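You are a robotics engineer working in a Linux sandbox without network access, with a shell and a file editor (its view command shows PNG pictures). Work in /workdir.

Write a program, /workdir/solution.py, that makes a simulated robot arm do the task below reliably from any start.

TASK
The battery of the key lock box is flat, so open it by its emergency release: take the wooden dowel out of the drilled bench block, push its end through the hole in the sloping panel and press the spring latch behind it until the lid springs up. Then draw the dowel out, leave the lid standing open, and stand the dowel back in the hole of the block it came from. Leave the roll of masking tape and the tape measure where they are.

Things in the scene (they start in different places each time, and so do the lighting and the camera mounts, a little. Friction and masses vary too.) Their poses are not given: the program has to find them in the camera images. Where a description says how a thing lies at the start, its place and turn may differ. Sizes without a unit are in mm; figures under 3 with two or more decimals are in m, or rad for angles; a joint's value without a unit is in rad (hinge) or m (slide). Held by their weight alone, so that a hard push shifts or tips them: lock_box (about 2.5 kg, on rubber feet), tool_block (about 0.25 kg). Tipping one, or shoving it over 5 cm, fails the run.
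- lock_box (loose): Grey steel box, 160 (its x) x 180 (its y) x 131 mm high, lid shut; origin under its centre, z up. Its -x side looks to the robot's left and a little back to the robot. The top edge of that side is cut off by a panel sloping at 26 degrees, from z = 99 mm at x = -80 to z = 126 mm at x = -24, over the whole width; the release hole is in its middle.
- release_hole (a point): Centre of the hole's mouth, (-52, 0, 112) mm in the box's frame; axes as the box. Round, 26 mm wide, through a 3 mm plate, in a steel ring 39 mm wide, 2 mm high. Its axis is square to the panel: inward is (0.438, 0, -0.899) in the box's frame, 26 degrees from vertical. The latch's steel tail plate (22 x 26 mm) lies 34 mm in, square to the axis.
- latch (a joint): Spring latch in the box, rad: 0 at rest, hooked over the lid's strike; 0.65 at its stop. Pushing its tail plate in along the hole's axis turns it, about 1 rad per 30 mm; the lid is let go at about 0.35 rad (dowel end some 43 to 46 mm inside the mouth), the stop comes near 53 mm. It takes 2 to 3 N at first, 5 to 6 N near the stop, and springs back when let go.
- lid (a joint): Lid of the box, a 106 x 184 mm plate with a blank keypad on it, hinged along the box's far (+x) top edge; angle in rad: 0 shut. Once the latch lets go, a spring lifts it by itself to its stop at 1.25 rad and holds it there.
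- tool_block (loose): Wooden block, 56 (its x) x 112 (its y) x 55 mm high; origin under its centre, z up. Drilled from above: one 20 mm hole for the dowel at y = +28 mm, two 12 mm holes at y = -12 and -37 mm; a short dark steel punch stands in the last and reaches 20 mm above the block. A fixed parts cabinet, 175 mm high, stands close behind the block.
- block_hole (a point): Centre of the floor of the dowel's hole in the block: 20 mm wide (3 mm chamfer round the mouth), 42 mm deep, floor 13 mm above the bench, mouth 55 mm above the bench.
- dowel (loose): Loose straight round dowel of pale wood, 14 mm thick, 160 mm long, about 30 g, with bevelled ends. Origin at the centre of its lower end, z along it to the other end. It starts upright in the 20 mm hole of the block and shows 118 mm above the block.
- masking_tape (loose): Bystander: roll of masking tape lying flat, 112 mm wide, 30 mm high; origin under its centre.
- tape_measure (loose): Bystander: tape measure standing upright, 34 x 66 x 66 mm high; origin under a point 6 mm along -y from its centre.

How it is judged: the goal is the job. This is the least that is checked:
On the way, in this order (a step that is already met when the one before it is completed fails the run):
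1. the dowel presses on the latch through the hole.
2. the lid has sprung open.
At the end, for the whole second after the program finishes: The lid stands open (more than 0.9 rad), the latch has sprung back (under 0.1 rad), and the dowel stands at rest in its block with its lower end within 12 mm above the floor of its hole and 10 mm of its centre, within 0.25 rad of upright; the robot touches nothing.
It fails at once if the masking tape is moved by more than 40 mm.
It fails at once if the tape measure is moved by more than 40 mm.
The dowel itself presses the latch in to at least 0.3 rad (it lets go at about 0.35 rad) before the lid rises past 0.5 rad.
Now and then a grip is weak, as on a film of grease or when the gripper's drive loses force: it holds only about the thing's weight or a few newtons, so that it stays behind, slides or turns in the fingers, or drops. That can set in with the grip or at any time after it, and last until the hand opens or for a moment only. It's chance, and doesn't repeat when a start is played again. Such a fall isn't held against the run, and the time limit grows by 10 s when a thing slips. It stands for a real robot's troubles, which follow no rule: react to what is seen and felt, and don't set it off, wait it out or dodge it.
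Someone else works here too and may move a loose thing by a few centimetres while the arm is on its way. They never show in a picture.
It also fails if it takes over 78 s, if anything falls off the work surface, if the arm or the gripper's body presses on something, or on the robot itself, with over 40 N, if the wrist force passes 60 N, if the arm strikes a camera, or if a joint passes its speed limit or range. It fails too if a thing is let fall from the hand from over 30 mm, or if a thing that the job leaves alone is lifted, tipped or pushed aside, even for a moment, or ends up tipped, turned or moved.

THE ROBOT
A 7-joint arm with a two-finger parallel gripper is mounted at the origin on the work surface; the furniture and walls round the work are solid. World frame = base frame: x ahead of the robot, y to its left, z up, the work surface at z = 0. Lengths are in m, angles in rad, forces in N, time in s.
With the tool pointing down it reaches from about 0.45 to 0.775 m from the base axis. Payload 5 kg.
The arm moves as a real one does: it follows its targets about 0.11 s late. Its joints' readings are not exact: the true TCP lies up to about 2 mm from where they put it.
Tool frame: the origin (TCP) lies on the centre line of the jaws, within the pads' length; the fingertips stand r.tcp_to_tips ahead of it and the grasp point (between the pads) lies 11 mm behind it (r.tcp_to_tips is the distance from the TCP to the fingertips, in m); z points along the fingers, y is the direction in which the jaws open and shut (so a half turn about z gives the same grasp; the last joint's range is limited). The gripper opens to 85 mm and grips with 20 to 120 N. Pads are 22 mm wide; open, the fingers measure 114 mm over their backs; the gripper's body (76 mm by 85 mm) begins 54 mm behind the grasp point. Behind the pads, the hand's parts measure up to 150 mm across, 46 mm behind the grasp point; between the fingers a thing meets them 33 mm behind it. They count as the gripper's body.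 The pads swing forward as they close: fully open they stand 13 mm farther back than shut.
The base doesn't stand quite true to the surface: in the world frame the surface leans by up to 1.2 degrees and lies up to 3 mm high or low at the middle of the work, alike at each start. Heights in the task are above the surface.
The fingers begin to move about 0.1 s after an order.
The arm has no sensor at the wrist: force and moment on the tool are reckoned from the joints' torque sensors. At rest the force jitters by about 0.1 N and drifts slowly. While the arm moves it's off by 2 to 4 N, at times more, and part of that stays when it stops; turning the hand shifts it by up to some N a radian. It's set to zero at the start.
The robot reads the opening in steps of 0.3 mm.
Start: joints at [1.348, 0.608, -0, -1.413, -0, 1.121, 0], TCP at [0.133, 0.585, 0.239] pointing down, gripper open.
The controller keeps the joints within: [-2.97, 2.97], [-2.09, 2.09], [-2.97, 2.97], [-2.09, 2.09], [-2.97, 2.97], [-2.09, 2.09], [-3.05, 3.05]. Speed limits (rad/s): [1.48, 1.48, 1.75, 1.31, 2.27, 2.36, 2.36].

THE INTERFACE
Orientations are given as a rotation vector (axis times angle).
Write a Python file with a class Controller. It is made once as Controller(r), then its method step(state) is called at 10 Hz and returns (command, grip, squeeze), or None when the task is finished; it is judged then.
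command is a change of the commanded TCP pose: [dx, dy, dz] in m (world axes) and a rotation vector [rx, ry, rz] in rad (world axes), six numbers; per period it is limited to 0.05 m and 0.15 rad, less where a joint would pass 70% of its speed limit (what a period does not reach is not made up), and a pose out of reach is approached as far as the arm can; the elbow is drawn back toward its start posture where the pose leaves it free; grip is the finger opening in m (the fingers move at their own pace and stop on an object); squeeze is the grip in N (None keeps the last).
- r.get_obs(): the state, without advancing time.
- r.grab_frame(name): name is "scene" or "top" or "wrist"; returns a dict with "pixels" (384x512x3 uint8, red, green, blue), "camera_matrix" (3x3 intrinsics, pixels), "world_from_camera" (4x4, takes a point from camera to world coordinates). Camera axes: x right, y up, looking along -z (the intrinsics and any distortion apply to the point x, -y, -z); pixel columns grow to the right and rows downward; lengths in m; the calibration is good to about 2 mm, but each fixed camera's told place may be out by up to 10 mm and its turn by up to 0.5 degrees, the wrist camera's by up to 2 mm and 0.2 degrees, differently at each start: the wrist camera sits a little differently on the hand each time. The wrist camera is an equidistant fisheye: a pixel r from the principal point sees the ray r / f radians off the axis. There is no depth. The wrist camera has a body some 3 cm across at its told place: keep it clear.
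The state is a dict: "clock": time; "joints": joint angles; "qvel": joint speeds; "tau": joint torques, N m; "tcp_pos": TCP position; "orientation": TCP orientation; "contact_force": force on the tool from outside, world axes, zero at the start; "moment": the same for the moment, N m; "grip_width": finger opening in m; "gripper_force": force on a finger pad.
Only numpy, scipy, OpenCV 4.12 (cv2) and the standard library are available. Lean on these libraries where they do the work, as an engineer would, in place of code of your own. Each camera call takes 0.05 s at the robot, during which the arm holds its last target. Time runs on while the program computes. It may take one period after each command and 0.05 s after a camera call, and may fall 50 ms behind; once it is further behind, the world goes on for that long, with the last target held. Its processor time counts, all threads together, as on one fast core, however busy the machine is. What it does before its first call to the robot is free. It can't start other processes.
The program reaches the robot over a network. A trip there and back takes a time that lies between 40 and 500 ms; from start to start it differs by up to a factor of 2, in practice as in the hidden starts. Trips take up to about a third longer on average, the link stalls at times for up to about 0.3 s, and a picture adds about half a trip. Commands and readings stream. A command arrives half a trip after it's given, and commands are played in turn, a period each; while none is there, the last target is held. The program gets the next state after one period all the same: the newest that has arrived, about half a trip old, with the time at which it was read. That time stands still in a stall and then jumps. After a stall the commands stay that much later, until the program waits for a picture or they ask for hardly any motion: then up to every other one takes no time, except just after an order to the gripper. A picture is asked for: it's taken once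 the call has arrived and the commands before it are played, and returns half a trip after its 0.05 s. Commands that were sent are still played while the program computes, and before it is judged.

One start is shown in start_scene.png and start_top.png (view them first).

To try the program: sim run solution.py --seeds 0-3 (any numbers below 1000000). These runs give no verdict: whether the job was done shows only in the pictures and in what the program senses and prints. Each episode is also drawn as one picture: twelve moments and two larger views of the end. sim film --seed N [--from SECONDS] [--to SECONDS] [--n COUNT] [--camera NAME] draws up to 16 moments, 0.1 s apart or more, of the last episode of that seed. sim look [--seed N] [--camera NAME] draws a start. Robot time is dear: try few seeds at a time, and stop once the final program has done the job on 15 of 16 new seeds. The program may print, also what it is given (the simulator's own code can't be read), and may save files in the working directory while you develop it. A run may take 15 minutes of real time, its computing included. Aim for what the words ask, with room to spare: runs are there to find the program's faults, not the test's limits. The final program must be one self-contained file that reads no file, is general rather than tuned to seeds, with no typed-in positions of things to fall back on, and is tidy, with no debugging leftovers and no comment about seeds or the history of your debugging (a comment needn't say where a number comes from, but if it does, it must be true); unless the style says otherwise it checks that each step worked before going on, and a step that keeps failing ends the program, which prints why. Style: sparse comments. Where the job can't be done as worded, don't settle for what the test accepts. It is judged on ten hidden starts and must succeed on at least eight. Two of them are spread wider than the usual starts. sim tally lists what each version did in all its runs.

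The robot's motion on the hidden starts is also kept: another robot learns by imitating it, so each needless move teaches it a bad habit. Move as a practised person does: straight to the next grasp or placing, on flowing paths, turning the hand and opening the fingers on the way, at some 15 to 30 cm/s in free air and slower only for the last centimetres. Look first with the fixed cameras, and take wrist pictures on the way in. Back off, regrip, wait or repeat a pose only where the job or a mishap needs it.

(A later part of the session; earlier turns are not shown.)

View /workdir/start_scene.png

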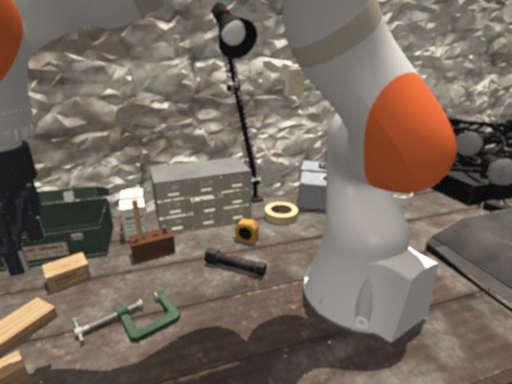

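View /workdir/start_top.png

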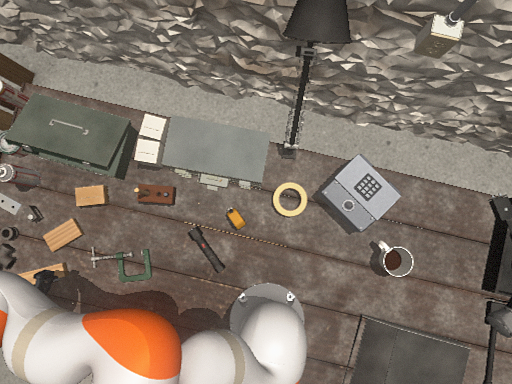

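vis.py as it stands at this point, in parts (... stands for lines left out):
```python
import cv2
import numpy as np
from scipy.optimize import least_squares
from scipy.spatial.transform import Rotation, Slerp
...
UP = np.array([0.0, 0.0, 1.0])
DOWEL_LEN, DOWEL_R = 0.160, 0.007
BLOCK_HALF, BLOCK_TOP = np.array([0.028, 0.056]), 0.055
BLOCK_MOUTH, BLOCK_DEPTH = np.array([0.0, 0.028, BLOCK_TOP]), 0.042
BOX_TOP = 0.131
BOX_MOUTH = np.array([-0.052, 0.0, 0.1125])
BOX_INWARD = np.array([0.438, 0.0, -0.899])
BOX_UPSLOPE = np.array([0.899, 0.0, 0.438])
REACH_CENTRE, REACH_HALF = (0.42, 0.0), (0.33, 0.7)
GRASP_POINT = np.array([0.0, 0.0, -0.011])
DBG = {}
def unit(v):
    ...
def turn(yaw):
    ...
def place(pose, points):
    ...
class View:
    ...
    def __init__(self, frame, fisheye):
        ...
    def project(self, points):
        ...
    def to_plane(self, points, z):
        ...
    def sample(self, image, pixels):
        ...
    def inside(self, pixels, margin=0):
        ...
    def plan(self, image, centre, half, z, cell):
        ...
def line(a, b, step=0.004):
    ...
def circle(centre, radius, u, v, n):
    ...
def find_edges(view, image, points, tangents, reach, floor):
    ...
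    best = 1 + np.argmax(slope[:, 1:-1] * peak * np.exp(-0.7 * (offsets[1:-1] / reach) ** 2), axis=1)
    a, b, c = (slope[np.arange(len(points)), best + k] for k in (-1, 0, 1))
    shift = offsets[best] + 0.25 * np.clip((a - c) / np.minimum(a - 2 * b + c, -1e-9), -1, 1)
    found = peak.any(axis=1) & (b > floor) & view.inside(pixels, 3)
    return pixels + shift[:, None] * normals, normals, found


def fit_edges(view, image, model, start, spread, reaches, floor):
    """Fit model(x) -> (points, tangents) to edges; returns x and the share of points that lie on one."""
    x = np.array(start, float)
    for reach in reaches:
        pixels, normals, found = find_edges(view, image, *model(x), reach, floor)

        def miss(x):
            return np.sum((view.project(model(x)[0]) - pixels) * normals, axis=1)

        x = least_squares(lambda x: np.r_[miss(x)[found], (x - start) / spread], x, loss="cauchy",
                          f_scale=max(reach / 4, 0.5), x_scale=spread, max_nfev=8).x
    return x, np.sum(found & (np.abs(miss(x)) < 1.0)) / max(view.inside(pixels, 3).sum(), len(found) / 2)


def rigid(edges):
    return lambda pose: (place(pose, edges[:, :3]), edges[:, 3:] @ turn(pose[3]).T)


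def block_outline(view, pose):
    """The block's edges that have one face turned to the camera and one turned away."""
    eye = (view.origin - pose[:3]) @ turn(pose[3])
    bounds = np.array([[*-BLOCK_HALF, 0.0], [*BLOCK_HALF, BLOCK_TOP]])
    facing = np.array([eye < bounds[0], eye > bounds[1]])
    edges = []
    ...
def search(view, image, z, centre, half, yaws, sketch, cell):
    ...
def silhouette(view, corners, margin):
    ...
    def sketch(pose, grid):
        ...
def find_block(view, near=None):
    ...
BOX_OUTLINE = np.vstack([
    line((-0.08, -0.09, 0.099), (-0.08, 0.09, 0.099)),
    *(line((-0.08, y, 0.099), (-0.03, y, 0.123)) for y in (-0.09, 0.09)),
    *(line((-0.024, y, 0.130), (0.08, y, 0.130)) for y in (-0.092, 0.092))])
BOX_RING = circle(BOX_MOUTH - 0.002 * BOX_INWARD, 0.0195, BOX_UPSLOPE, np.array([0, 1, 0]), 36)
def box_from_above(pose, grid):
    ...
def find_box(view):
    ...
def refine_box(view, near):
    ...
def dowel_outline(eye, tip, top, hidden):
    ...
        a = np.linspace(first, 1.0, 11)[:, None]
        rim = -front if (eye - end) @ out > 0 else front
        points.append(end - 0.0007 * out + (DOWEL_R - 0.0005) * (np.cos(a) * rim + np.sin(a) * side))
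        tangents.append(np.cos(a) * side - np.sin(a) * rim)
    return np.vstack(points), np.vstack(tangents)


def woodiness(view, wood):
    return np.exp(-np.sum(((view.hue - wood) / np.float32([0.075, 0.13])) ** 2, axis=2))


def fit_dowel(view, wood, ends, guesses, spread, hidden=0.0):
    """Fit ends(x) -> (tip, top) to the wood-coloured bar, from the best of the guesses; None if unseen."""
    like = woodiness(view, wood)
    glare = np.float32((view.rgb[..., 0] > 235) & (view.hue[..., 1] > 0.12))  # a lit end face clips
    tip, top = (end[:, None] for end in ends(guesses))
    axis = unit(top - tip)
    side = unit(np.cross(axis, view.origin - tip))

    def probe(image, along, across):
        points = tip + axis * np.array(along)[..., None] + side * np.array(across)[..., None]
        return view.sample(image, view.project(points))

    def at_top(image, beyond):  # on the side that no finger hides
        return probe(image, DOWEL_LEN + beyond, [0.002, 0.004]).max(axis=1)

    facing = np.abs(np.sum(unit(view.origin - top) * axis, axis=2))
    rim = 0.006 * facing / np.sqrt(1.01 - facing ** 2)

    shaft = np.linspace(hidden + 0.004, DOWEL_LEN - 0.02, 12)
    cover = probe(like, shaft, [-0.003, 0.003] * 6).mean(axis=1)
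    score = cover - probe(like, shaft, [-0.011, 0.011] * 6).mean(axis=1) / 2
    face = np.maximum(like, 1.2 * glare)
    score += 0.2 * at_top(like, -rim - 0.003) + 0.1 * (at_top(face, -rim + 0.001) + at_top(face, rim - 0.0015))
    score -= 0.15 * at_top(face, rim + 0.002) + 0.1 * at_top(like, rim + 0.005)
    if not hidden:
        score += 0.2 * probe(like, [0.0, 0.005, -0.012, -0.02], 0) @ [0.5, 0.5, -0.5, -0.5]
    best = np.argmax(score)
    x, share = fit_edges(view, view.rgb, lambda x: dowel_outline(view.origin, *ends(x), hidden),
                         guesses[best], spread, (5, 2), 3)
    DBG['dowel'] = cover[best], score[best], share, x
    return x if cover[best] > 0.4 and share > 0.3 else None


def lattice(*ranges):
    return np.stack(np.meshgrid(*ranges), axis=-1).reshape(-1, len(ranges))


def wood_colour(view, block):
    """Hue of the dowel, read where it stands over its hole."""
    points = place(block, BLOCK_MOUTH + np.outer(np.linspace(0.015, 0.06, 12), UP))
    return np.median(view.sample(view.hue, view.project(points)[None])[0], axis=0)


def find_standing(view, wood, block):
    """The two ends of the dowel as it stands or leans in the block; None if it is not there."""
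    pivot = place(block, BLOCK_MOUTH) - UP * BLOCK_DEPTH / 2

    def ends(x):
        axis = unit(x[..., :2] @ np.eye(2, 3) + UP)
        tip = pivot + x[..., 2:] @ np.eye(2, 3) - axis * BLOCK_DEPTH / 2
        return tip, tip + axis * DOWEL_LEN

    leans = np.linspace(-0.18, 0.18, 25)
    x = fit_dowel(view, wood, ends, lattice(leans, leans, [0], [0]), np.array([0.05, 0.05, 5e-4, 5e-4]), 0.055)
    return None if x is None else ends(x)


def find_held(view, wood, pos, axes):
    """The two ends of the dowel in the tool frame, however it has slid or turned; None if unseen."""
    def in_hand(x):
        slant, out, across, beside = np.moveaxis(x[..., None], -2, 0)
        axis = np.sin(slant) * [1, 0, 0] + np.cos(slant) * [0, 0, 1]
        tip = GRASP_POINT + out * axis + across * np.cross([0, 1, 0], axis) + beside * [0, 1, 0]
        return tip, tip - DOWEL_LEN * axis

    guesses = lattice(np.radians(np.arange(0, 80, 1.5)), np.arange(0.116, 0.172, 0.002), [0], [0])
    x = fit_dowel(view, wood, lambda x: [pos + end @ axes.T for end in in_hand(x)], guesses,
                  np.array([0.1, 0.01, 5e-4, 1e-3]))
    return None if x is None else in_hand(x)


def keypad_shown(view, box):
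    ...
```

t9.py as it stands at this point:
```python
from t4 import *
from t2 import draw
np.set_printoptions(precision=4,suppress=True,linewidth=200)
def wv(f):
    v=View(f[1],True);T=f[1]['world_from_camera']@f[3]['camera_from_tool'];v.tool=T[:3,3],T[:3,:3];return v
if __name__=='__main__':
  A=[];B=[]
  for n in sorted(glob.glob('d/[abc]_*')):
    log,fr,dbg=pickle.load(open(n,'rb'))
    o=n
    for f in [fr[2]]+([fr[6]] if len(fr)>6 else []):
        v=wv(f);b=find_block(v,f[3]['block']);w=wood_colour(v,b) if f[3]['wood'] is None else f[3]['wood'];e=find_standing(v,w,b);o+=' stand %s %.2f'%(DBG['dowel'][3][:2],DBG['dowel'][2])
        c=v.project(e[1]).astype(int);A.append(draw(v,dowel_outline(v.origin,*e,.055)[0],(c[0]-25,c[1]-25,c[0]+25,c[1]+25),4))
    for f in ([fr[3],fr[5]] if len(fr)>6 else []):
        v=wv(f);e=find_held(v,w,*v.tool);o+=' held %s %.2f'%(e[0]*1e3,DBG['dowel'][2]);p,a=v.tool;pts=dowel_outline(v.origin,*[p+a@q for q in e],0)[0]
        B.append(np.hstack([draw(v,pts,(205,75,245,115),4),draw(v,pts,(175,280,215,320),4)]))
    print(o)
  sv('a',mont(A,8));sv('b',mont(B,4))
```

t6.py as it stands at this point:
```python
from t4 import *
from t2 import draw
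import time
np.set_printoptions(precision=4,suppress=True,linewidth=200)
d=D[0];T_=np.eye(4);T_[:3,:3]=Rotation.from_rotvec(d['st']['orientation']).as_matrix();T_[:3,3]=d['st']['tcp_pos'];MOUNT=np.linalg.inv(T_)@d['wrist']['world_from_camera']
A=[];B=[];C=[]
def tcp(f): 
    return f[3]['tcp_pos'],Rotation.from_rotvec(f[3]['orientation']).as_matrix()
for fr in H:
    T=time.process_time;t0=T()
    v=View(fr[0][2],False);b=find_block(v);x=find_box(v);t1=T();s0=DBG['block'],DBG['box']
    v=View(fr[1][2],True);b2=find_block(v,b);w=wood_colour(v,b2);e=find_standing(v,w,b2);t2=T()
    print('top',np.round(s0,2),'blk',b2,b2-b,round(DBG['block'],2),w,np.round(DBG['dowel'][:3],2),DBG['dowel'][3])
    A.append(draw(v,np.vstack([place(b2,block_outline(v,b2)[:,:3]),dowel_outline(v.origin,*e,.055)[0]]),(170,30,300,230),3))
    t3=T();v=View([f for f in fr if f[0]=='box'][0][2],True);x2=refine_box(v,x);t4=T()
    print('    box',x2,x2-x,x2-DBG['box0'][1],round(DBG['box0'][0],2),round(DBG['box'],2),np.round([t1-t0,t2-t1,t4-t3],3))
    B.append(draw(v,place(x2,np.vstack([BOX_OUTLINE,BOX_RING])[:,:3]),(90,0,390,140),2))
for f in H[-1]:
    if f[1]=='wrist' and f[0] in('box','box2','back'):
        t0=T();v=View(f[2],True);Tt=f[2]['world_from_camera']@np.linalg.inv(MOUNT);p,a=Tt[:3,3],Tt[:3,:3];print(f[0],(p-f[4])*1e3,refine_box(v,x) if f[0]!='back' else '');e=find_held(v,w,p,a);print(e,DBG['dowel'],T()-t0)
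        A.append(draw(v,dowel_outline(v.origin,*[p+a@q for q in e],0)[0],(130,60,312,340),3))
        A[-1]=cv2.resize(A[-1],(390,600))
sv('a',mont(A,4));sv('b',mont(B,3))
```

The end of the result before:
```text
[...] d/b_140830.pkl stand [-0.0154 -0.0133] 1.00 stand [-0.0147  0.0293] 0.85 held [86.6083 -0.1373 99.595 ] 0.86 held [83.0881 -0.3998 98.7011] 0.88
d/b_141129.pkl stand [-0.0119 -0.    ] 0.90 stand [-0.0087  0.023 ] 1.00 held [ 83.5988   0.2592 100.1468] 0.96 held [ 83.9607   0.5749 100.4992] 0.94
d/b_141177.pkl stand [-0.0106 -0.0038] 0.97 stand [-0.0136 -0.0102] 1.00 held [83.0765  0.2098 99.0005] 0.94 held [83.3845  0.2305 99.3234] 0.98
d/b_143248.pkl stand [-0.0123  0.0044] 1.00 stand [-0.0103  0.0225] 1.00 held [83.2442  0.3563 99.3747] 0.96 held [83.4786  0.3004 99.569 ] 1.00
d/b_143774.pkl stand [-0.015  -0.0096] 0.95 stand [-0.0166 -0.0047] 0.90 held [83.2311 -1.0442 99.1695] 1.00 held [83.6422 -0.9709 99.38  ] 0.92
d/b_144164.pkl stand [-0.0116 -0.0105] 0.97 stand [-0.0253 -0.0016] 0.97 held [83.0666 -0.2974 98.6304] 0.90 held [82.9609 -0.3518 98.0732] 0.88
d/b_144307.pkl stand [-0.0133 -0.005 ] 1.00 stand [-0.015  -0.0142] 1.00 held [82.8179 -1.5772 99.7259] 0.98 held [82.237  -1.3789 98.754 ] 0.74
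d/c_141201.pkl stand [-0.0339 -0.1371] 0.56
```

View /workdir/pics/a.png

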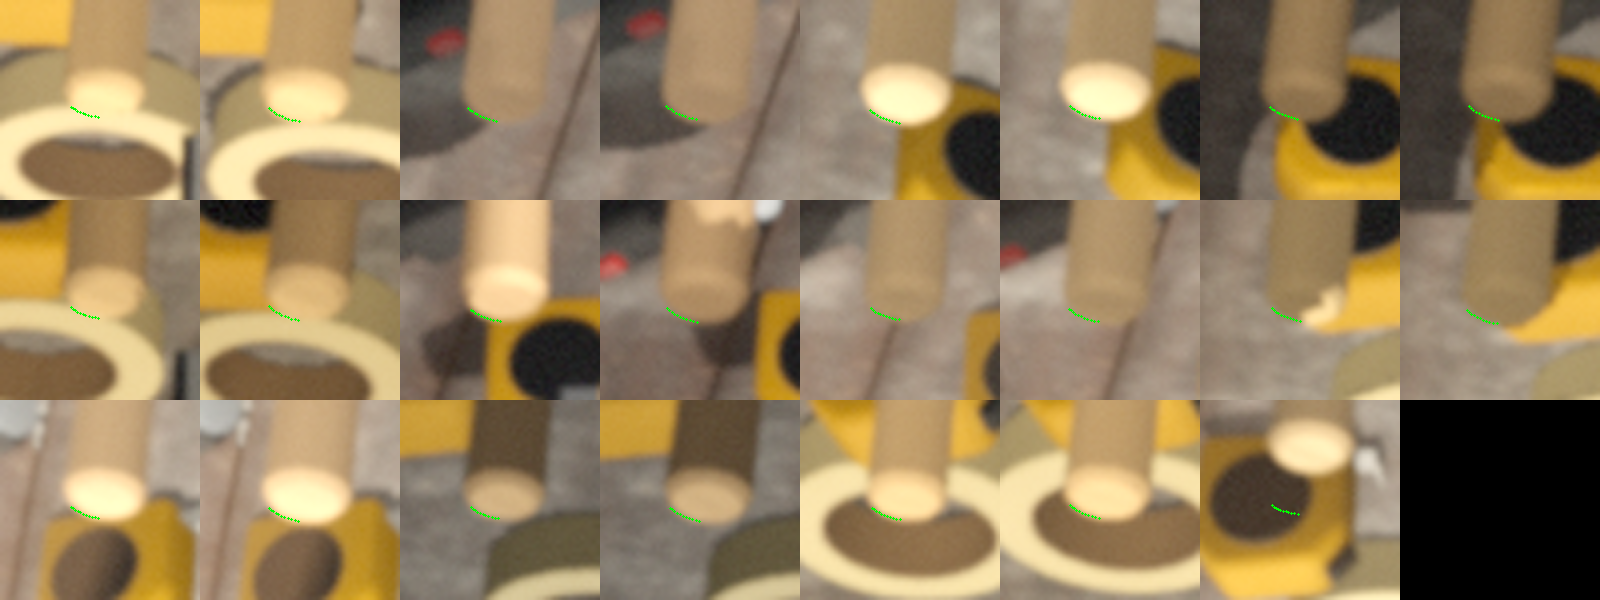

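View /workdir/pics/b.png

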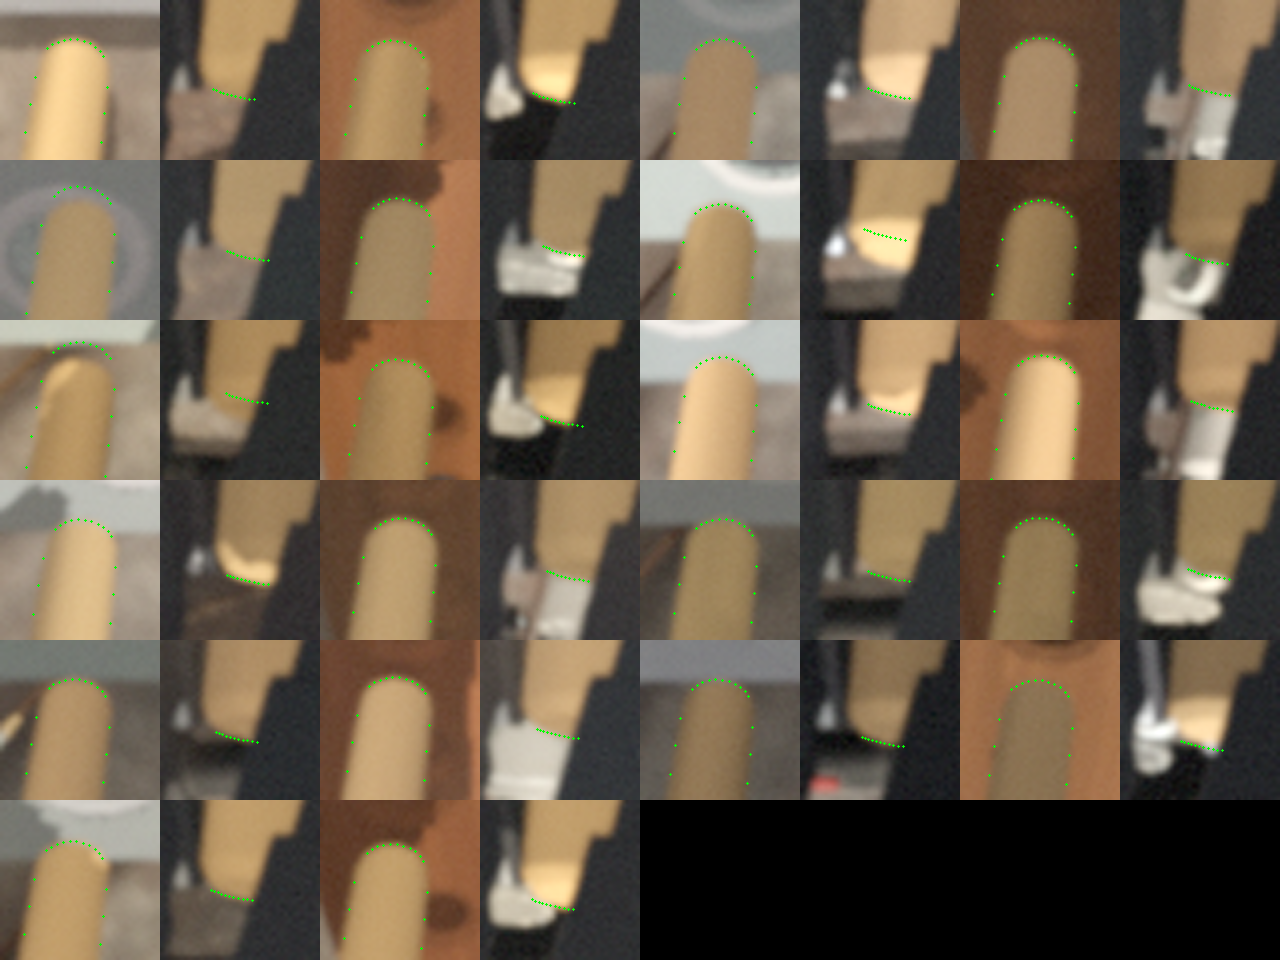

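```bash
cd /workdir; python3 - <<'E'
s=open('vis.py').read()
i=s.index('def woodiness');j=s.index('def lattice')
s=s[:i]+'''def woodiness(view, wood):
    return np.exp(-np.sum(((view.hue - wood) / np.float32([0.075, 0.13])) ** 2, axis=2))


def fit_dowel(view, wood, ends, guesses, favour, spread, hidden=0.0):
    """Fit ends(x) -> (tip, top) to the wood-coloured bar, from the best of the guesses; None if unseen."""
    tip, top = (end[:, None] for end in ends(guesses))
    axis = unit(top - tip)
    side = unit(np.cross(axis, view.origin - tip))
    facing = np.abs(np.sum(unit(view.origin - top) * axis, axis=2))
    rim = 0.006 * facing / np.sqrt(1.01 - facing ** 2)

    def probe(image, along, across):
        points = tip + axis * np.array(along)[..., None] + side * np.array(across)[..., None]
        return view.sample(image, view.project(points))

    def at_top(image, beyond):  # on the side that no finger hides
        return probe(image, DOWEL_LEN + beyond, [0.002, 0.004]).max(axis=1)

    like, bright = woodiness(view, wood), view.rgb[..., 0]
    glare = (bright > 235) & (0.1 < view.hue[..., 1]) & (view.hue[..., 1] < 0.6)  # lit wood clips
    shaft = np.linspace(hidden + 0.004, DOWEL_LEN - 0.02, 12)
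    face = np.maximum(like, np.float32(0.8) * glare)
    cover = probe(face, shaft, [-0.003, 0.003] * 6).mean(axis=1)
    score = cover - probe(face, shaft, [-0.011, 0.011] * 6).mean(axis=1) / 2 + favour
    centre_line = tip[np.argmax(score)] + np.outer(shaft, axis[np.argmax(score)])
    like *= bright > 0.55 * np.percentile(view.sample(view.rgb, view.project(centre_line)[None])[..., 0], 20)
    face = np.maximum(like, np.float32(1.1) * glare)
    score += 0.2 * at_top(like, -rim - 0.003) + 0.1 * (at_top(face, -rim + 0.001) + at_top(face, rim - 0.0015))
    score -= 0.15 * at_top(face, rim + 0.002) + 0.1 * at_top(like, rim + 0.005)
    if not hidden:
        score += 0.2 * probe(face, [0.0, 0.005, -0.012, -0.02], 0) @ [0.5, 0.5, -0.5, -0.5]
    best = np.argmax(score)
    x = guesses[best]
    for image, reach in ((np.dstack([view.rgb / 3, 100 * np.minimum(face, 0.8)]), 4), (view.rgb, 1.5)):
        x, share = fit_edges(view, image, lambda x: dowel_outline(view.origin, *ends(x), hidden), x, spread, [reach], 3)
    DBG['dowel'] = cover[best], score[best], share, x
    return x if cover[best] > 0.5 and share > 0.4 else None


'''+s[j:]
s=s.replace('''def find_standing(view, wood, block):''','''def find_standing(view, wood, block, most_lean):''')
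s=s.replace('''    leans = np.linspace(-0.18, 0.18, 25)
    x = fit_dowel(view, wood, ends, lattice(leans, leans, [0], [0]), np.array([0.05, 0.05, 5e-4, 5e-4]), 0.055)
''','''    leans = np.arange(-most_lean, most_lean + 0.001, 0.01)
    guesses = lattice(leans, leans, [0], [0])
    favour = -0.5 * np.linalg.norm(guesses, axis=1)
    x = fit_dowel(view, wood, ends, guesses, favour, np.array([0.05, 0.05, 5e-4, 5e-4]), hidden=0.055)
''')
s=s.replace('''def find_held(view, wood, pos, axes):''','''def find_held(view, wood, last_tip):''')
s=s.replace('''    x = fit_dowel(view, wood, lambda x: [pos + end @ axes.T for end in in_hand(x)], guesses,
''','''    favour = 0.12 * np.exp(-(np.linalg.norm(in_hand(guesses)[0] - last_tip, axis=1) / 0.004) ** 2)
    pos, axes = view.tool
    x = fit_dowel(view, wood, lambda x: [pos + end @ axes.T for end in in_hand(x)], guesses, favour,
''')
open('vis.py','w').write(s)
s=open('t9.py').read()
s=s.replace("find_standing(v,w,b)","find_standing(v,w,b,.18)").replace("find_held(v,w,*v.tool)","find_held(v,w,np.array([.0837,0,.1]))")
open('t9.py','w').write(s)
E
python3 t9.py
cat > t10.py <<'E'
from t9 import *
import time,cProfile,pstats
log,fr,dbg=pickle.load(open('d/b_143248.pkl','rb'))
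def go():
  for _ in range(5):
    v=wv(fr[3]);find_held(v,fr[3][3]['wood'],fr[3][3]['tip']);refine_box(v,fr[3][3]['box'])
    v=wv(fr[2]);b=find_block(v,fr[2][3]['block']);find_standing(v,fr[3][3]['wood'],b,.04)
cProfile.run('go()','pp');pstats.Stats('pp').sort_stats('cumtime').print_stats(22)
for n in sorted(glob.glob('d/[ab]_*')):
    log,fr,dbg=pickle.load(open(n,'rb'));o=[]
    for a,b in ((2,None),(3,4),(5,None)):
        t0=fr[a][2]['clock'];o.append(max(np.linalg.norm(l[0]['contact_force']-fr[a][2]['contact_force']) for l in log if t0<l[0]['clock']<t0+(1.9 if b else 1.5)))
    print(np.round(o,1),end=' ')
E
OMP_NUM_THREADS=1 python3 t10.py
```

View /workdir/pics/b.png

```text
d/a_141199.pkl stand [-0.0184 -0.0599] 0.85 stand [-0.011 -0.004] 1.00 held [83.4178 -1.4002 99.3005] 0.72 held [ 83.1516  -1.6525 103.1985] 0.94
d/a_141970.pkl stand [-0.0116  0.0041] 1.00 stand [-0.0189  0.0006] 0.97 held [83.1859  0.3024 99.9158] 0.94 held [ 83.4542   0.3449 100.1289] 1.00
d/a_143946.pkl stand [-0.0094 -0.0087] 1.00 stand [-0.0072 -0.0031] 1.00 held [82.972  -0.1301 99.6856] 1.00 held [ 83.3102  -0.3023 100.0837] 1.00
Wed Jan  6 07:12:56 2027    pp

         404305 function calls (403937 primitive calls) in 1.271 seconds

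   Ordered by: cumulative time
   List reduced from 327 to 22 due to restriction <22>

   ncalls  tottime  percall  cumtime  percall filename:lineno(function)
        1    0.000    0.000    1.271    1.271 {built-in method builtins.exec}
        1    0.001    0.001    1.271    1.271 <string>:1(<module>)
        1    0.001    0.001    1.270    1.270 /workdir/t10.py:4(go)
       40    0.002    0.000    0.754    0.019 /workdir/vis.py:106(fit_edges)
       10    0.036    0.004    0.622    0.062 /workdir/vis.py:244(fit_dowel)
     1630    0.010    0.000    0.412    0.000 /workdir/vis.py:115(<lambda>)
        5    0.002    0.000    0.412    0.082 /workdir/vis.py:210(refine_box)
     1670    0.011    0.000    0.374    0.000 /workdir/vis.py:112(miss)
        5    0.001    0.000    0.349    0.070 /workdir/vis.py:306(find_held)
        5    0.000    0.000    0.281    0.056 /workdir/vis.py:290(find_standing)


[2.6 3.7 3.6] [2.7 5.  2.8] [4.6 4.5 3.9] [7.1 2.8 3.1] [3.6 3.8 2.3] [2.5 7.2 2.8] [3.5 3.3 2.8] [4.  2.9 3.9] [2.6 3.4 3.8] [3.1 2.5 3.2] [3.  3.4 3.1] 
Traceback (most recent call last):
  File "/workdir/t9.py", line 13, in <module>
    c=v.project(e[1]).astype(int);A.append(draw(v,dowel_outline(v.origin,*e,.055)[0],(c[0]-25,c[1]-25,c[0]+25,c[1]+25),4))
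                ~^^^
TypeError: 'NoneType' object is not subscriptable
```

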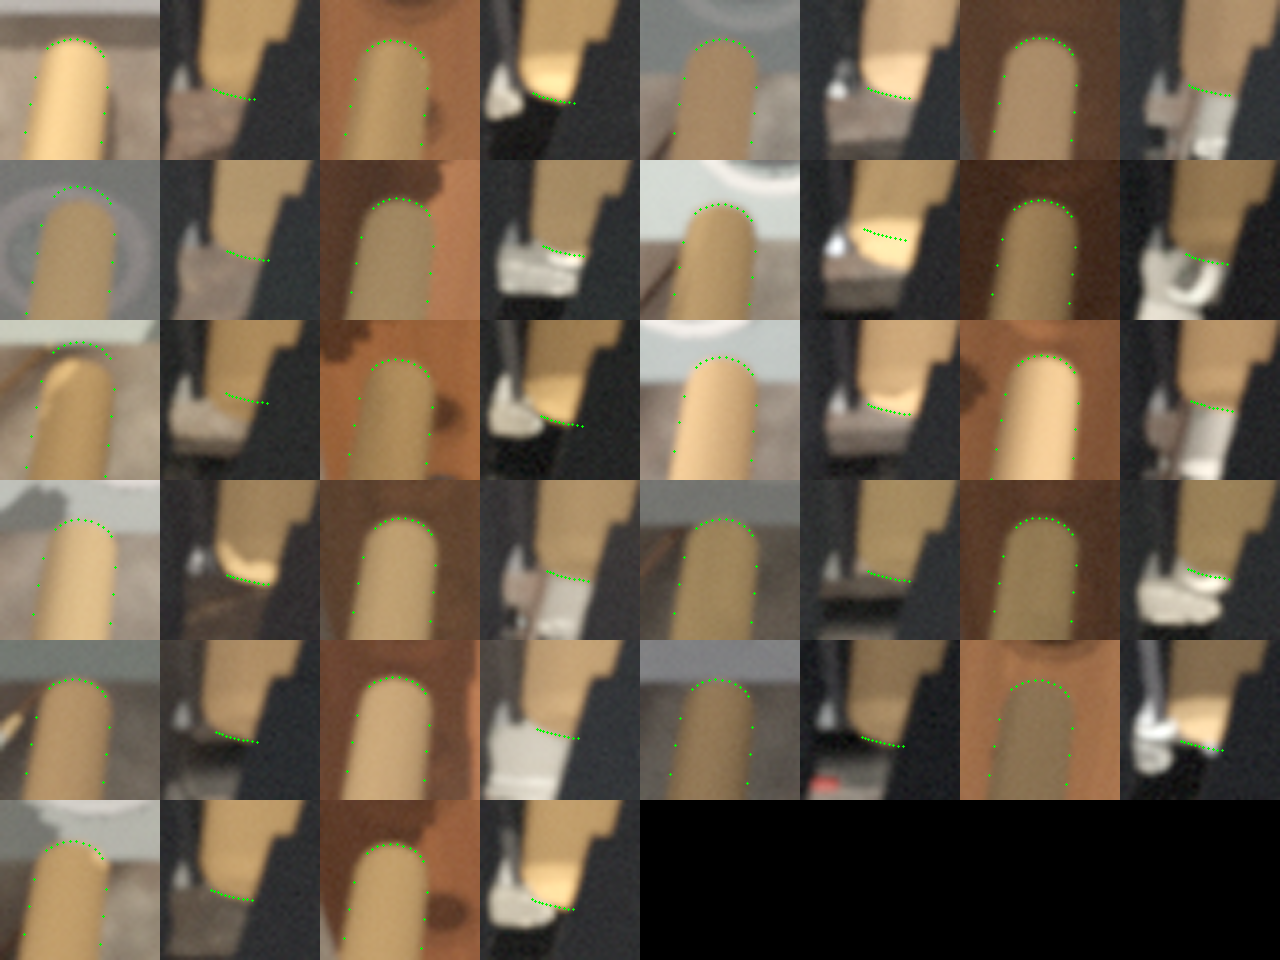

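```bash
cd /workdir; python3 - <<'E'
s=open('vis.py').read()
i=s.index('def fit_edges');j=s.index('def rigid')
s=s[:i]+'''def fit_edges(view, image, model, start, spread, reaches, floor):
    """Fit model(x) -> (points, tangents) to edges; returns x and the share of points that lie on one."""
    x = np.array(start, float)
    for reach in reaches:
        pixels, normals, found = find_edges(view, image, *model(x), reach, floor)

        def miss(x):
            return np.sum((view.project(model(x)[0]) - pixels) * normals, axis=1)

        here = miss(x)
        slopes = np.column_stack([(miss(x + step) - here) / 0.01 for step in np.diag(0.01 * spread)])
        a, b = np.vstack([slopes[found], np.eye(len(x))]), np.r_[here[found], (x - start) / spread]
        step = least_squares(lambda d: a @ d + b, np.zeros(len(x)), lambda d: a.copy(), loss="cauchy",
                             f_scale=max(reach / 4, 0.5), max_nfev=12).x
        x = x + step * spread
    return x, np.sum(found & (np.abs(miss(x)) < 1.0)) / max(view.inside(pixels, 3).sum(), len(found) / 2)


'''+s[j:]
i=s.index('def woodiness');j=s.index('def fit_dowel')
s=s[:i]+'''def woodiness(view, wood):
    """How near each pixel's hue is to the wood's, allowing for channels that clip in strong light."""
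    expected = np.minimum(wood, np.float32(np.log(258)) - view.log[..., 1:])
    miss = (view.hue - expected) / np.float32([0.08, 0.15])
    return np.exp(-miss[..., 0] ** 2 - miss[..., 1] ** 2) * (view.rgb[..., 2] < 225)


'''+s[j:]
i=s.index('    like, bright = woodiness');j=s.index("    DBG['dowel']")
s=s[:i]+'''    like = woodiness(view, wood)
    shaft = np.linspace(hidden + 0.004, DOWEL_LEN - 0.02, 12)
    cover = probe(like, shaft, [-0.003, 0.003] * 6).mean(axis=1)
    score = cover - probe(like, shaft, [-0.011, 0.011] * 6).mean(axis=1) / 2 + favour
    centre_line = tip[np.argmax(score)] + np.outer(shaft, axis[np.argmax(score)])
    shade = np.percentile(view.sample(view.rgb, view.project(centre_line)[None])[..., 0], 10)
    like *= np.clip(5 * view.rgb[..., 0] / shade - 2, 0, 1)
    score += 0.1 * sum(at_top(like, beyond) for beyond in (-rim - 0.004, 0 * rim - 0.001, rim - 0.0015))
    score -= 0.15 * at_top(like, rim + 0.002) + 0.1 * at_top(like, rim + 0.005)
    if not hidden:
        score += 0.2 * probe(like, [0.0, 0.005, -0.012, -0.02], 0) @ [0.5, 0.5, -0.5, -0.5]
    best = np.argmax(score)
    x = guesses[best]
    for image, reach in ((np.dstack([view.rgb / 3, 100 * like]), 4), (view.rgb, 1.5)):
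        x, share = fit_edges(view, image, lambda x: dowel_outline(view.origin, *ends(x), hidden), x, spread, [reach], 3)
'''+s[j:]
open('vis.py','w').write(s)
s=open('t9.py').read()
s=s.replace("        c=v.project(e[1])","        if e is None: print('NONE',DBG['dowel']);continue\n        c=v.project(e[1])")
open('t9.py','w').write(s)
E
python3 t9.py; OMP_NUM_THREADS=1 python3 t10.py | head -16
```

```text
d/a_141199.pkl stand [-0.0179 -0.0563] 0.79 stand [-0.0107 -0.004 ] 1.00 held [83.2696 -1.3725 99.4262] 0.90 held [ 83.1373  -1.6513 103.0952] 0.86
d/a_141970.pkl stand [-0.0117  0.0045] 1.00 stand [-0.0196  0.001 ] 0.97 held [83.1946  0.3403 99.9926] 1.00 held [ 83.4722   0.3367 100.1209] 1.00
d/a_143946.pkl stand [-0.0087 -0.0088] 1.00 stand [-0.0066 -0.0034] 1.00 held [82.9858 -0.1336 99.6606] 1.00 held [ 83.3512  -0.3179 100.1253] 1.00
d/a_144520.pkl stand [-0.0153 -0.0123] 1.00 stand [-0.0176  0.0113] 1.00 held [ 86.3092   0.2616 100.328 ] 0.74 held [82.9949  0.1234 99.006 ] 0.98
d/b_140830.pkl stand [-0.0147 -0.01  ] 0.85 stand [-0.0125  0.0316] 0.92 held [83.2231 -0.3795 99.2124] 0.98 held [83.0633 -0.3809 98.7488] 0.94
d/b_141129.pkl stand [-0.0157  0.0025] 0.92 stand [-0.0095  0.0242] 1.00 held [ 83.5941   0.278  100.1267] 0.98 held [ 83.9552   0.6113 100.4717] 0.96
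d/b_141177.pkl stand [-0.0105 -0.0034] 0.97 stand [-0.0132 -0.0101] 0.97 held [83.0422  0.2085 99.0408] 0.96 held [83.4045  0.2312 99.2996] 0.98
d/b_143248.pkl stand [-0.0132  0.0044] 1.00 stand [-0.0102  0.0231] 1.00 held [83.2437  0.3778 99.391 ] 1.00 held [83.4759  0.3357 99.6998] 0.94
d/b_143774.pkl stand [-0.0145 -0.0096] 1.00 stand [-0.0149 -0.0081] 0.85 held [83.1971 -1.0328 99.1628] 1.00 held [83.6537 -1.026  99.4941] 0.98
d/b_144164.pkl stand [-0.0102 -0.0104] 0.97 stand [-0.0232 -0.0022] 0.97 held [83.0736 -0.3181 98.6566] 0.94 held [83.0358 -0.456  99.5377] 0.76
d/b_144307.pkl stand [-0.0128 -0.0045] 1.00 stand [-0.051  -0.1661] 0.90 held [82.8399 -1.5875 99.6845] 1.00 held [82.4056 -1.5649 99.0804] 0.94
d/c_141201.pkl stand [-0.0094 -0.005 ] 0.97
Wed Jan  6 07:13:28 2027    pp

         145530 function calls (145482 primitive calls) in 0.464 seconds

   Ordered by: cumulative time
   List reduced from 315 to 22 due to restriction <22>

   ncalls  tottime  percall  cumtime  percall filename:lineno(function)
        1    0.000    0.000    0.465    0.465 {built-in method builtins.exec}
        1    0.001    0.001    0.465    0.465 <string>:1(<module>)
        1    0.000    0.000    0.465    0.465 /workdir/t10.py:4(go)
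        5    0.001    0.000    0.187    0.037 /workdir/vis.py:214(refine_box)
       10    0.008    0.001    0.178    0.018 /workdir/vis.py:251(fit_dowel)
       40    0.003    0.000    0.156    0.004 /workdir/vis.py:106(fit_edges)
       10    0.001    0.000    0.139    0.014 /workdir/vis.py:143(search)
       70    0.124    0.002    0.124    0.002 {matchTemplate}
```

```bash
cd /workdir; cat > t11.py <<'E'
from t9 import *
A=[]
for n,i in (('a_141199',2),('b_144307',6),('a_141199',5),('a_144520',3),('b_144164',5)):
    log,fr,dbg=pickle.load(open('d/%s.pkl'%n,'rb'));f=fr[i];v=wv(f);w=fr[3][3]['wood']
    if i in(2,6):
        b=find_block(v,f[3]['block']);e=find_standing(v,w,b,.18);pts=dowel_outline(v.origin,*e,.055)[0]
    else:
        e=find_held(v,w,np.array([.0837,0,.1]));p,a=v.tool;e=[p+a@q for q in e];pts=dowel_outline(v.origin,*e,0)[0]
    c=v.project(e[1]).astype(int);bx=(c[0]-25,c[1]-35,c[0]+25,c[1]+15)
    a=draw(v,pts,bx,6);print(w,v.rgb[c[1]-12:c[1]+8:2,c[0]-4].astype(int).tolist());v.rgb=np.dstack([woodiness(v,w)*255]*3);A.append(np.vstack([a,draw(v,pts,bx,6)]))
sv('a',np.hstack(A))
E
python3 t11.py
```

View /workdir/pics/a.png

```text
[0.2    0.3691] [[210, 173, 118], [238, 200, 139], [255, 228, 161], [255, 243, 178], [255, 240, 174], [255, 237, 173], [255, 236, 180], [251, 227, 173], [196, 173, 141], [134, 118, 98]]
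[0.1943 0.3704] [[241, 202, 142], [166, 131, 89], [135, 105, 73], [132, 103, 71], [133, 103, 70], [132, 101, 66], [141, 112, 78], [209, 184, 134], [248, 226, 171], [245, 224, 169]]
[0.2    0.3691] [[188, 152, 102], [186, 151, 100], [187, 153, 103], [188, 153, 103], [196, 160, 108], [228, 191, 131], [241, 203, 140], [255, 222, 157], [255, 239, 174], [255, 231, 166]]
[0.2019 0.3646] [[181, 149, 104], [182, 150, 105], [182, 151, 106], [182, 151, 105], [192, 159, 113], [234, 200, 143], [255, 223, 165], [255, 231, 173], [255, 238, 179], [255, 237, 179]]
[0.2081 0.322 ] [[131, 106, 76], [149, 123, 90], [199, 169, 124], [220, 189, 142], [240, 209, 159], [255, 223, 175], [255, 225, 179], [240, 219, 193], [175, 172, 171], [71, 71, 72]]
```

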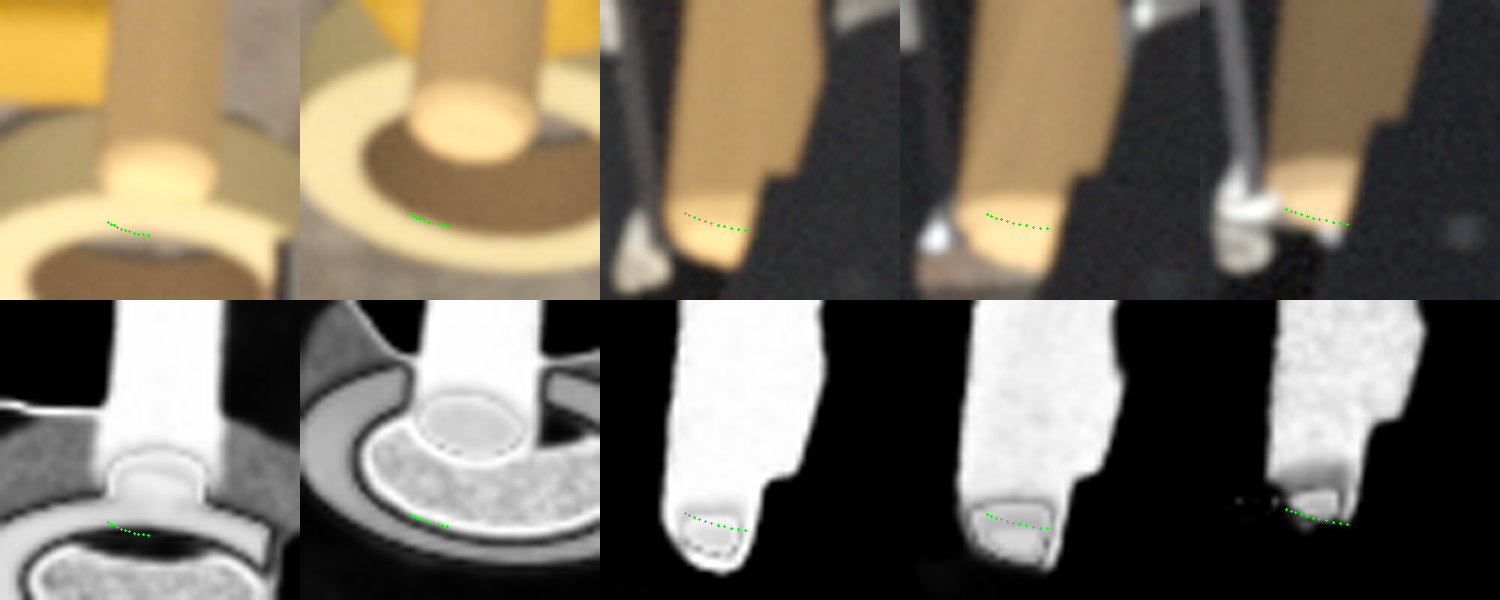

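```bash
cd /workdir; python3 - <<'E'
s=open('vis.py').read()
s=s.replace('''    expected = np.minimum(wood, np.float32(np.log(258)) - view.log[..., 1:])
    miss = (view.hue - expected) / np.float32([0.08, 0.15])
    return np.exp(-miss[..., 0] ** 2 - miss[..., 1] ** 2) * (view.rgb[..., 2] < 225)
''','''    paled = wood - np.clip(view.rgb[..., :1] - 180, 0, 50) * np.float32(0.0008)
    miss = (view.hue - np.minimum(paled, np.float32(np.log(261)) - view.log[..., 1:])) / np.float32([0.07, 0.13])
    return np.minimum(1.5 * np.exp(-miss[..., 0] ** 2 - miss[..., 1] ** 2), 1) * (view.rgb[..., 2] < 225)
''').replace("allowing for channels that clip in strong light","allowing that strong light pales and clips it")
s=s.replace('''    if not hidden:
        score +=''','''    neck = DOWEL_LEN - np.array([0.002, 0.006, 0.011, 0.016])
    flank = np.linalg.norm(probe(view.rgb, neck, 0.005) - probe(view.rgb, neck, 0.009), axis=2)
    score += 0.4 * np.minimum(flank / 20, 1).mean(axis=1)
    if not hidden:
        score +=''')
open('vis.py','w').write(s)
E
python3 t9.py; python3 t11.py >/dev/null; sed -i 's/find_standing(v,w,b2)/find_standing(v,w,b2,.18)/; /^for f in H\[-1\]/,$d' t6.py; python3 t6.py | cut -c 1-170
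```

```text
d/a_141199.pkl stand [-0.0195 -0.0598] 0.85 stand [-0.0202 -0.0521] 0.72 held [83.2549 -1.3692 99.4552] 0.94 held [ 83.1532  -1.6537 103.1039] 0.88
d/a_141970.pkl stand [-0.0115  0.0042] 1.00 stand [-0.0174 -0.0027] 1.00 held [83.1852  0.3546 99.9676] 1.00 held [ 83.4707   0.3431 100.1153] 1.00
d/a_143946.pkl stand [-0.0092 -0.0092] 1.00 stand [-0.0081 -0.0033] 1.00 held [82.9783 -0.1326 99.6622] 1.00 held [ 83.3271  -0.3255 100.1204] 1.00
d/a_144520.pkl stand [-0.0156 -0.0121] 0.97 stand [-0.0164  0.0104] 1.00 held [86.0613  0.4548 95.9082] 0.72 held [82.9987  0.1361 98.9885] 0.98
d/b_140830.pkl stand [-0.0151 -0.0117] 0.90 stand [-0.0165  0.0294] 0.92 held [83.221  -0.3805 99.2082] 0.98 held [83.0494 -0.3745 98.7401] 0.92
d/b_141129.pkl stand [-0.0147  0.0016] 0.90 stand [-0.0086  0.0246] 1.00 held [ 83.5708   0.2689 100.1284] 0.96 held [ 83.9551   0.6147 100.4496] 0.94
d/b_141177.pkl stand [-0.0104 -0.0038] 0.97 stand [-0.0126 -0.0112] 1.00 held [83.0625  0.2247 99.0042] 0.96 held [83.3621  0.2347 99.3047] 0.98
d/b_143248.pkl stand [-0.0133  0.0042] 1.00 stand [-0.0103  0.0226] 0.97 held [83.2349  0.375  99.3963] 1.00 held [83.4636  0.3288 99.7373] 0.94
d/b_143774.pkl stand [-0.0151 -0.0095] 0.97 stand [-0.016  -0.0074] 0.85 held [83.2069 -1.0274 99.1425] 1.00 held [83.6524 -1.013  99.4243] 1.00
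d/b_144164.pkl stand [-0.0115 -0.0102] 0.97 stand [-0.0239 -0.0017] 0.97 held [83.0705 -0.3263 98.6591] 0.94 held [83.0556 -0.4527 99.6373] 0.76
d/b_144307.pkl stand [-0.0126 -0.0049] 1.00 stand [-0.0548 -0.1641] 0.85 held [ 83.0187  -1.7737 102.7131] 0.92 held [82.3994 -1.5369 99.0148] 0.92
d/c_141201.pkl stand [-0.0095 -0.0049] 0.97
top [0.99 0.86] blk [ 0.389   0.3539 -0.0044 -0.1664] [ 0.0052 -0.003  -0.0044  0.0018] 0.96 [0.1849 0.3139] [1.   1.7  0.82] [-0.0135 -0.0106 -0.0001 -0.0001]
    box [ 0.3985 -0.309  -0.0023 -1.1188] [ 0.0122 -0.0063 -0.0023  0.0071] [ 0.0002 -0.0004  0.0011  0.    ] 0.88 0.8 [0.088 0.054 0.061]
top [1.   0.92] blk [ 0.373   0.3899 -0.0017  0.1559] [-0.0023  0.0003 -0.0017  0.012 ] 0.69 [0.2024 0.3397] [1.   1.66 0.92] [-0.0117  0.0001 -0.0001 -0.0001]
    box [ 0.3926 -0.2817 -0.0002 -1.0613] [-0.0017  0.0001 -0.0002 -0.004 ] [ 0.0004 -0.0006  0.0023  0.0015] 0.78 0.85 [0.082 0.06  0.066]
top [0.95 0.91] blk [ 0.39    0.1952 -0.0014 -0.0502] [ 0.0048 -0.0133 -0.0014  0.0031] 0.95 [0.1989 0.3692] [1.   1.59 0.85] [-0.0174 -0.0581  0.0003 -0.    ]
    box [ 0.3901 -0.2767 -0.0004 -0.7735] [ 0.009  -0.0123 -0.0004 -0.004 ] [ 0.0005 -0.0005  0.0024 -0.0011] 0.86 0.83 [0.08  0.042 0.062]
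top [1.   0.93] blk [ 0.3069  0.3461 -0.0016  0.1112] [-0.0075 -0.0012 -0.0016  0.0072] 0.88 [0.1858 0.2723] [1.   1.65 1.  ] [-0.0104  0.0019 -0.      0.0001]
    box [ 0.3917 -0.3255  0.001  -1.1473] [-0.0018  0.0004  0.001   0.0011] [ 0.0004  0.     -0.0005  0.0012] 0.98 0.84 [0.086 0.047 0.058]
top [0.99 0.92] blk [ 0.3702  0.2206 -0.0018 -0.0741] [-0.0017  0.0038 -0.0018 -0.0086] 0.92 [0.2313 0.3714] [1.   1.65 0.97] [-0.013  -0.0054 -0.0001 -0.0001]
    box [ 0.3862 -0.2758 -0.0005 -0.8393] [ 0.0031  0.0049 -0.0005 -0.0047] [ 0.0004 -0.0004  0.0027  0.0025] 0.76 0.75 [0.082 0.052 0.08 ]
top [0.87 0.93] blk [ 0.3104  0.341  -0.0047 -0.2334] [-0.0023 -0.     -0.0047 -0.0017] 0.91 [0.1858 0.3438] [1.   1.65 0.97] [-0.0094 -0.0081 -0.0003 -0.    ]
    box [ 0.3956 -0.29   -0.0016 -1.0417] [ 0.0045 -0.0041 -0.0016  0.0008] [ 0.0001 -0.0007  0.0025 -0.0004] 0.83 0.78 [0.099 0.066 0.066]
top [0.95 0.92] blk [ 0.3692  0.3164 -0.0017 -0.1769] [-0.0003  0.0088 -0.0017 -0.0095] 0.91 [0.169  0.3079] [1.   1.66 1.  ] [-0.0081 -0.0077 -0.0001 -0.    ]
    box [ 0.3692 -0.3077  0.001  -0.9206] [-0.0113  0.0301  0.0009 -0.0037] [ 0.0001  0.0002 -0.0015  0.0023] 0.67 0.88 [0.085 0.052 0.058]
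top [0.92 0.99] blk [ 0.3046  0.3566 -0.0016 -0.0865] [ 0.001   0.0055 -0.0016 -0.0095] 0.88 [0.1779 0.3101] [1.   1.68 0.82] [-0.0058 -0.0011 -0.0001 -0.0001]
    box [ 0.3901 -0.3213  0.0011 -1.0026] [-0.0001  0.0039  0.0011 -0.0047] [ 0.0002 -0.0006  0.0021 -0.0011] 0.81 0.79 [0.07  0.045 0.054]
top [0.99 0.92] blk [ 0.3829  0.3218 -0.0024 -0.2267] [-0.0086 -0.0053 -0.0024 -0.0025] 0.95 [0.2035 0.3635] [1.  1.7 1. ] [-0.0134 -0.0124  0.      0.    ]
    box [ 0.3833 -0.3234 -0.     -1.1193] [-0.0066 -0.0008 -0.      0.0003] [-0.     -0.0007  0.0014 -0.0013] 0.88 0.76 [0.08  0.052 0.062]
```

```bash
cd /workdir; python3 - <<'E'
s=open('vis.py').read()
s=s.replace('''    if not hidden:
        score += 0.2 * probe(like, [0.0, 0.005, -0.012, -0.02], 0) @ [0.5, 0.5, -0.5, -0.5]
''','''    lit_face = at_top(view.log[..., 1], -rim + 0.0015) - at_top(view.log[..., 1], -rim - 0.004)
    score += np.clip(lit_face, 0, 0.25) * at_top(like, 0 * rim)
    if not hidden:
        rim = rim_at(tip)
        score += 0.2 * probe(like, np.array([0.008, 0.003, -0.003, -0.008]) - rim, 0) @ [0.5, 0.5, -0.5, -0.5]
''')
s=s.replace('''    facing = np.abs(np.sum(unit(view.origin - top) * axis, axis=2))
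    rim = 0.006 * facing / np.sqrt(1.01 - facing ** 2)

''','''
    def rim_at(end):  # how far along the axis the end face's rim seems to reach
        facing = np.abs(np.sum(unit(view.origin - end) * axis, axis=2))
        return 0.006 * facing / np.sqrt(1.01 - facing ** 2)

''').replace("    like = woodiness(view, wood)\n","    like, rim = woodiness(view, wood), rim_at(top)\n")
s=s.replace("np.arange(0, 80, 1.5)","np.arange(0, 80, 0.8)")
s=s.replace('''    for image, reach in ((np.dstack([view.rgb / 3, 100 * like]), 4), (view.rgb, 1.5)):''','''    for image, reaches in ((np.dstack([view.rgb / 3, 100 * like]), (4, 3)), (view.rgb, (1.5,))):''').replace("x, spread, [reach], 3)","x, spread, reaches, 3)")
open('vis.py','w').write(s)
E
python3 t9.py; OMP_NUM_THREADS=1 python3 t10.py | head -16
```

```text
d/a_141199.pkl stand [-0.0207 -0.0616] 0.87 stand [-0.0136 -0.0042] 0.97 held [ 83.4168  -1.4988 101.8881] 0.82 held [ 83.1484  -1.6415 103.0934] 0.90
d/a_141970.pkl stand [-0.0112  0.0039] 1.00 stand [-0.0171 -0.0025] 1.00 held [83.1682  0.3646 99.9467] 1.00 held [ 83.4868   0.3448 100.0903] 1.00
d/a_143946.pkl stand [-0.0094 -0.0091] 1.00 stand [-0.0084 -0.0032] 1.00 held [82.9714 -0.1313 99.6759] 1.00 held [ 83.3286  -0.3223 100.122 ] 1.00
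d/a_144520.pkl stand [-0.016  -0.0116] 0.97 stand [-0.0155  0.0113] 1.00 held [82.1455  0.008  99.1489] 0.98 held [83.0051  0.1441 99.0116] 0.98
d/b_140830.pkl stand [-0.0154 -0.0137] 1.00 stand [-0.0155  0.0302] 0.85 held [83.2212 -0.3759 99.2083] 0.98 held [83.0437 -0.3923 98.8068] 0.94
d/b_141129.pkl stand [-0.018  0.002] 0.92 stand [-0.01    0.0245] 1.00 held [ 83.5858   0.2668 100.1173] 0.98 held [ 83.9482   0.6019 100.476 ] 0.94
d/b_141177.pkl stand [-0.0104 -0.0043] 0.97 stand [-0.0129 -0.0108] 1.00 held [83.046   0.2302 99.0104] 0.96 held [83.3647  0.2332 99.2944] 0.98
d/b_143248.pkl stand [-0.013   0.0046] 1.00 stand [-0.0108  0.0231] 1.00 held [83.2507  0.3743 99.3823] 1.00 held [83.4672  0.342  99.7404] 0.94
d/b_143774.pkl stand [-0.0178 -0.0083] 0.97 stand [-0.0166 -0.0075] 0.85 held [ 83.4527  -1.2103 102.734 ] 0.92 held [83.6801 -1.0188 99.4275] 1.00
d/b_144164.pkl stand [-0.0112 -0.0106] 0.97 stand [-0.0237 -0.002 ] 0.97 held [ 83.2232  -0.5288 101.8371] 0.86 held [82.9725 -0.3853 98.2854] 0.80
d/b_144307.pkl stand [-0.0122 -0.0052] 1.00 stand [-0.0519 -0.1663] 0.92 held [82.8556 -1.5689 99.6616] 1.00 held [82.4092 -1.5468 99.0798] 0.94
d/c_141201.pkl stand [-0.0098 -0.0052] 0.97
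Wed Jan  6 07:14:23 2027    pp

         175280 function calls (175232 primitive calls) in 0.678 seconds

   Ordered by: cumulative time
   List reduced from 316 to 22 due to restriction <22>

   ncalls  tottime  percall  cumtime  percall filename:lineno(function)
        1    0.000    0.000    0.678    0.678 {built-in method builtins.exec}
        1    0.001    0.001    0.678    0.678 <string>:1(<module>)
        1    0.000    0.000    0.677    0.677 /workdir/t10.py:4(go)
       10    0.010    0.001    0.328    0.033 /workdir/vis.py:251(fit_dowel)
       40    0.005    0.000    0.248    0.006 /workdir/vis.py:106(fit_edges)
        5    0.001    0.000    0.229    0.046 /workdir/vis.py:214(refine_box)
        5    0.000    0.000    0.220    0.044 /workdir/vis.py:319(find_held)
       10    0.001    0.000    0.166    0.017 /workdir/vis.py:143(search)
```

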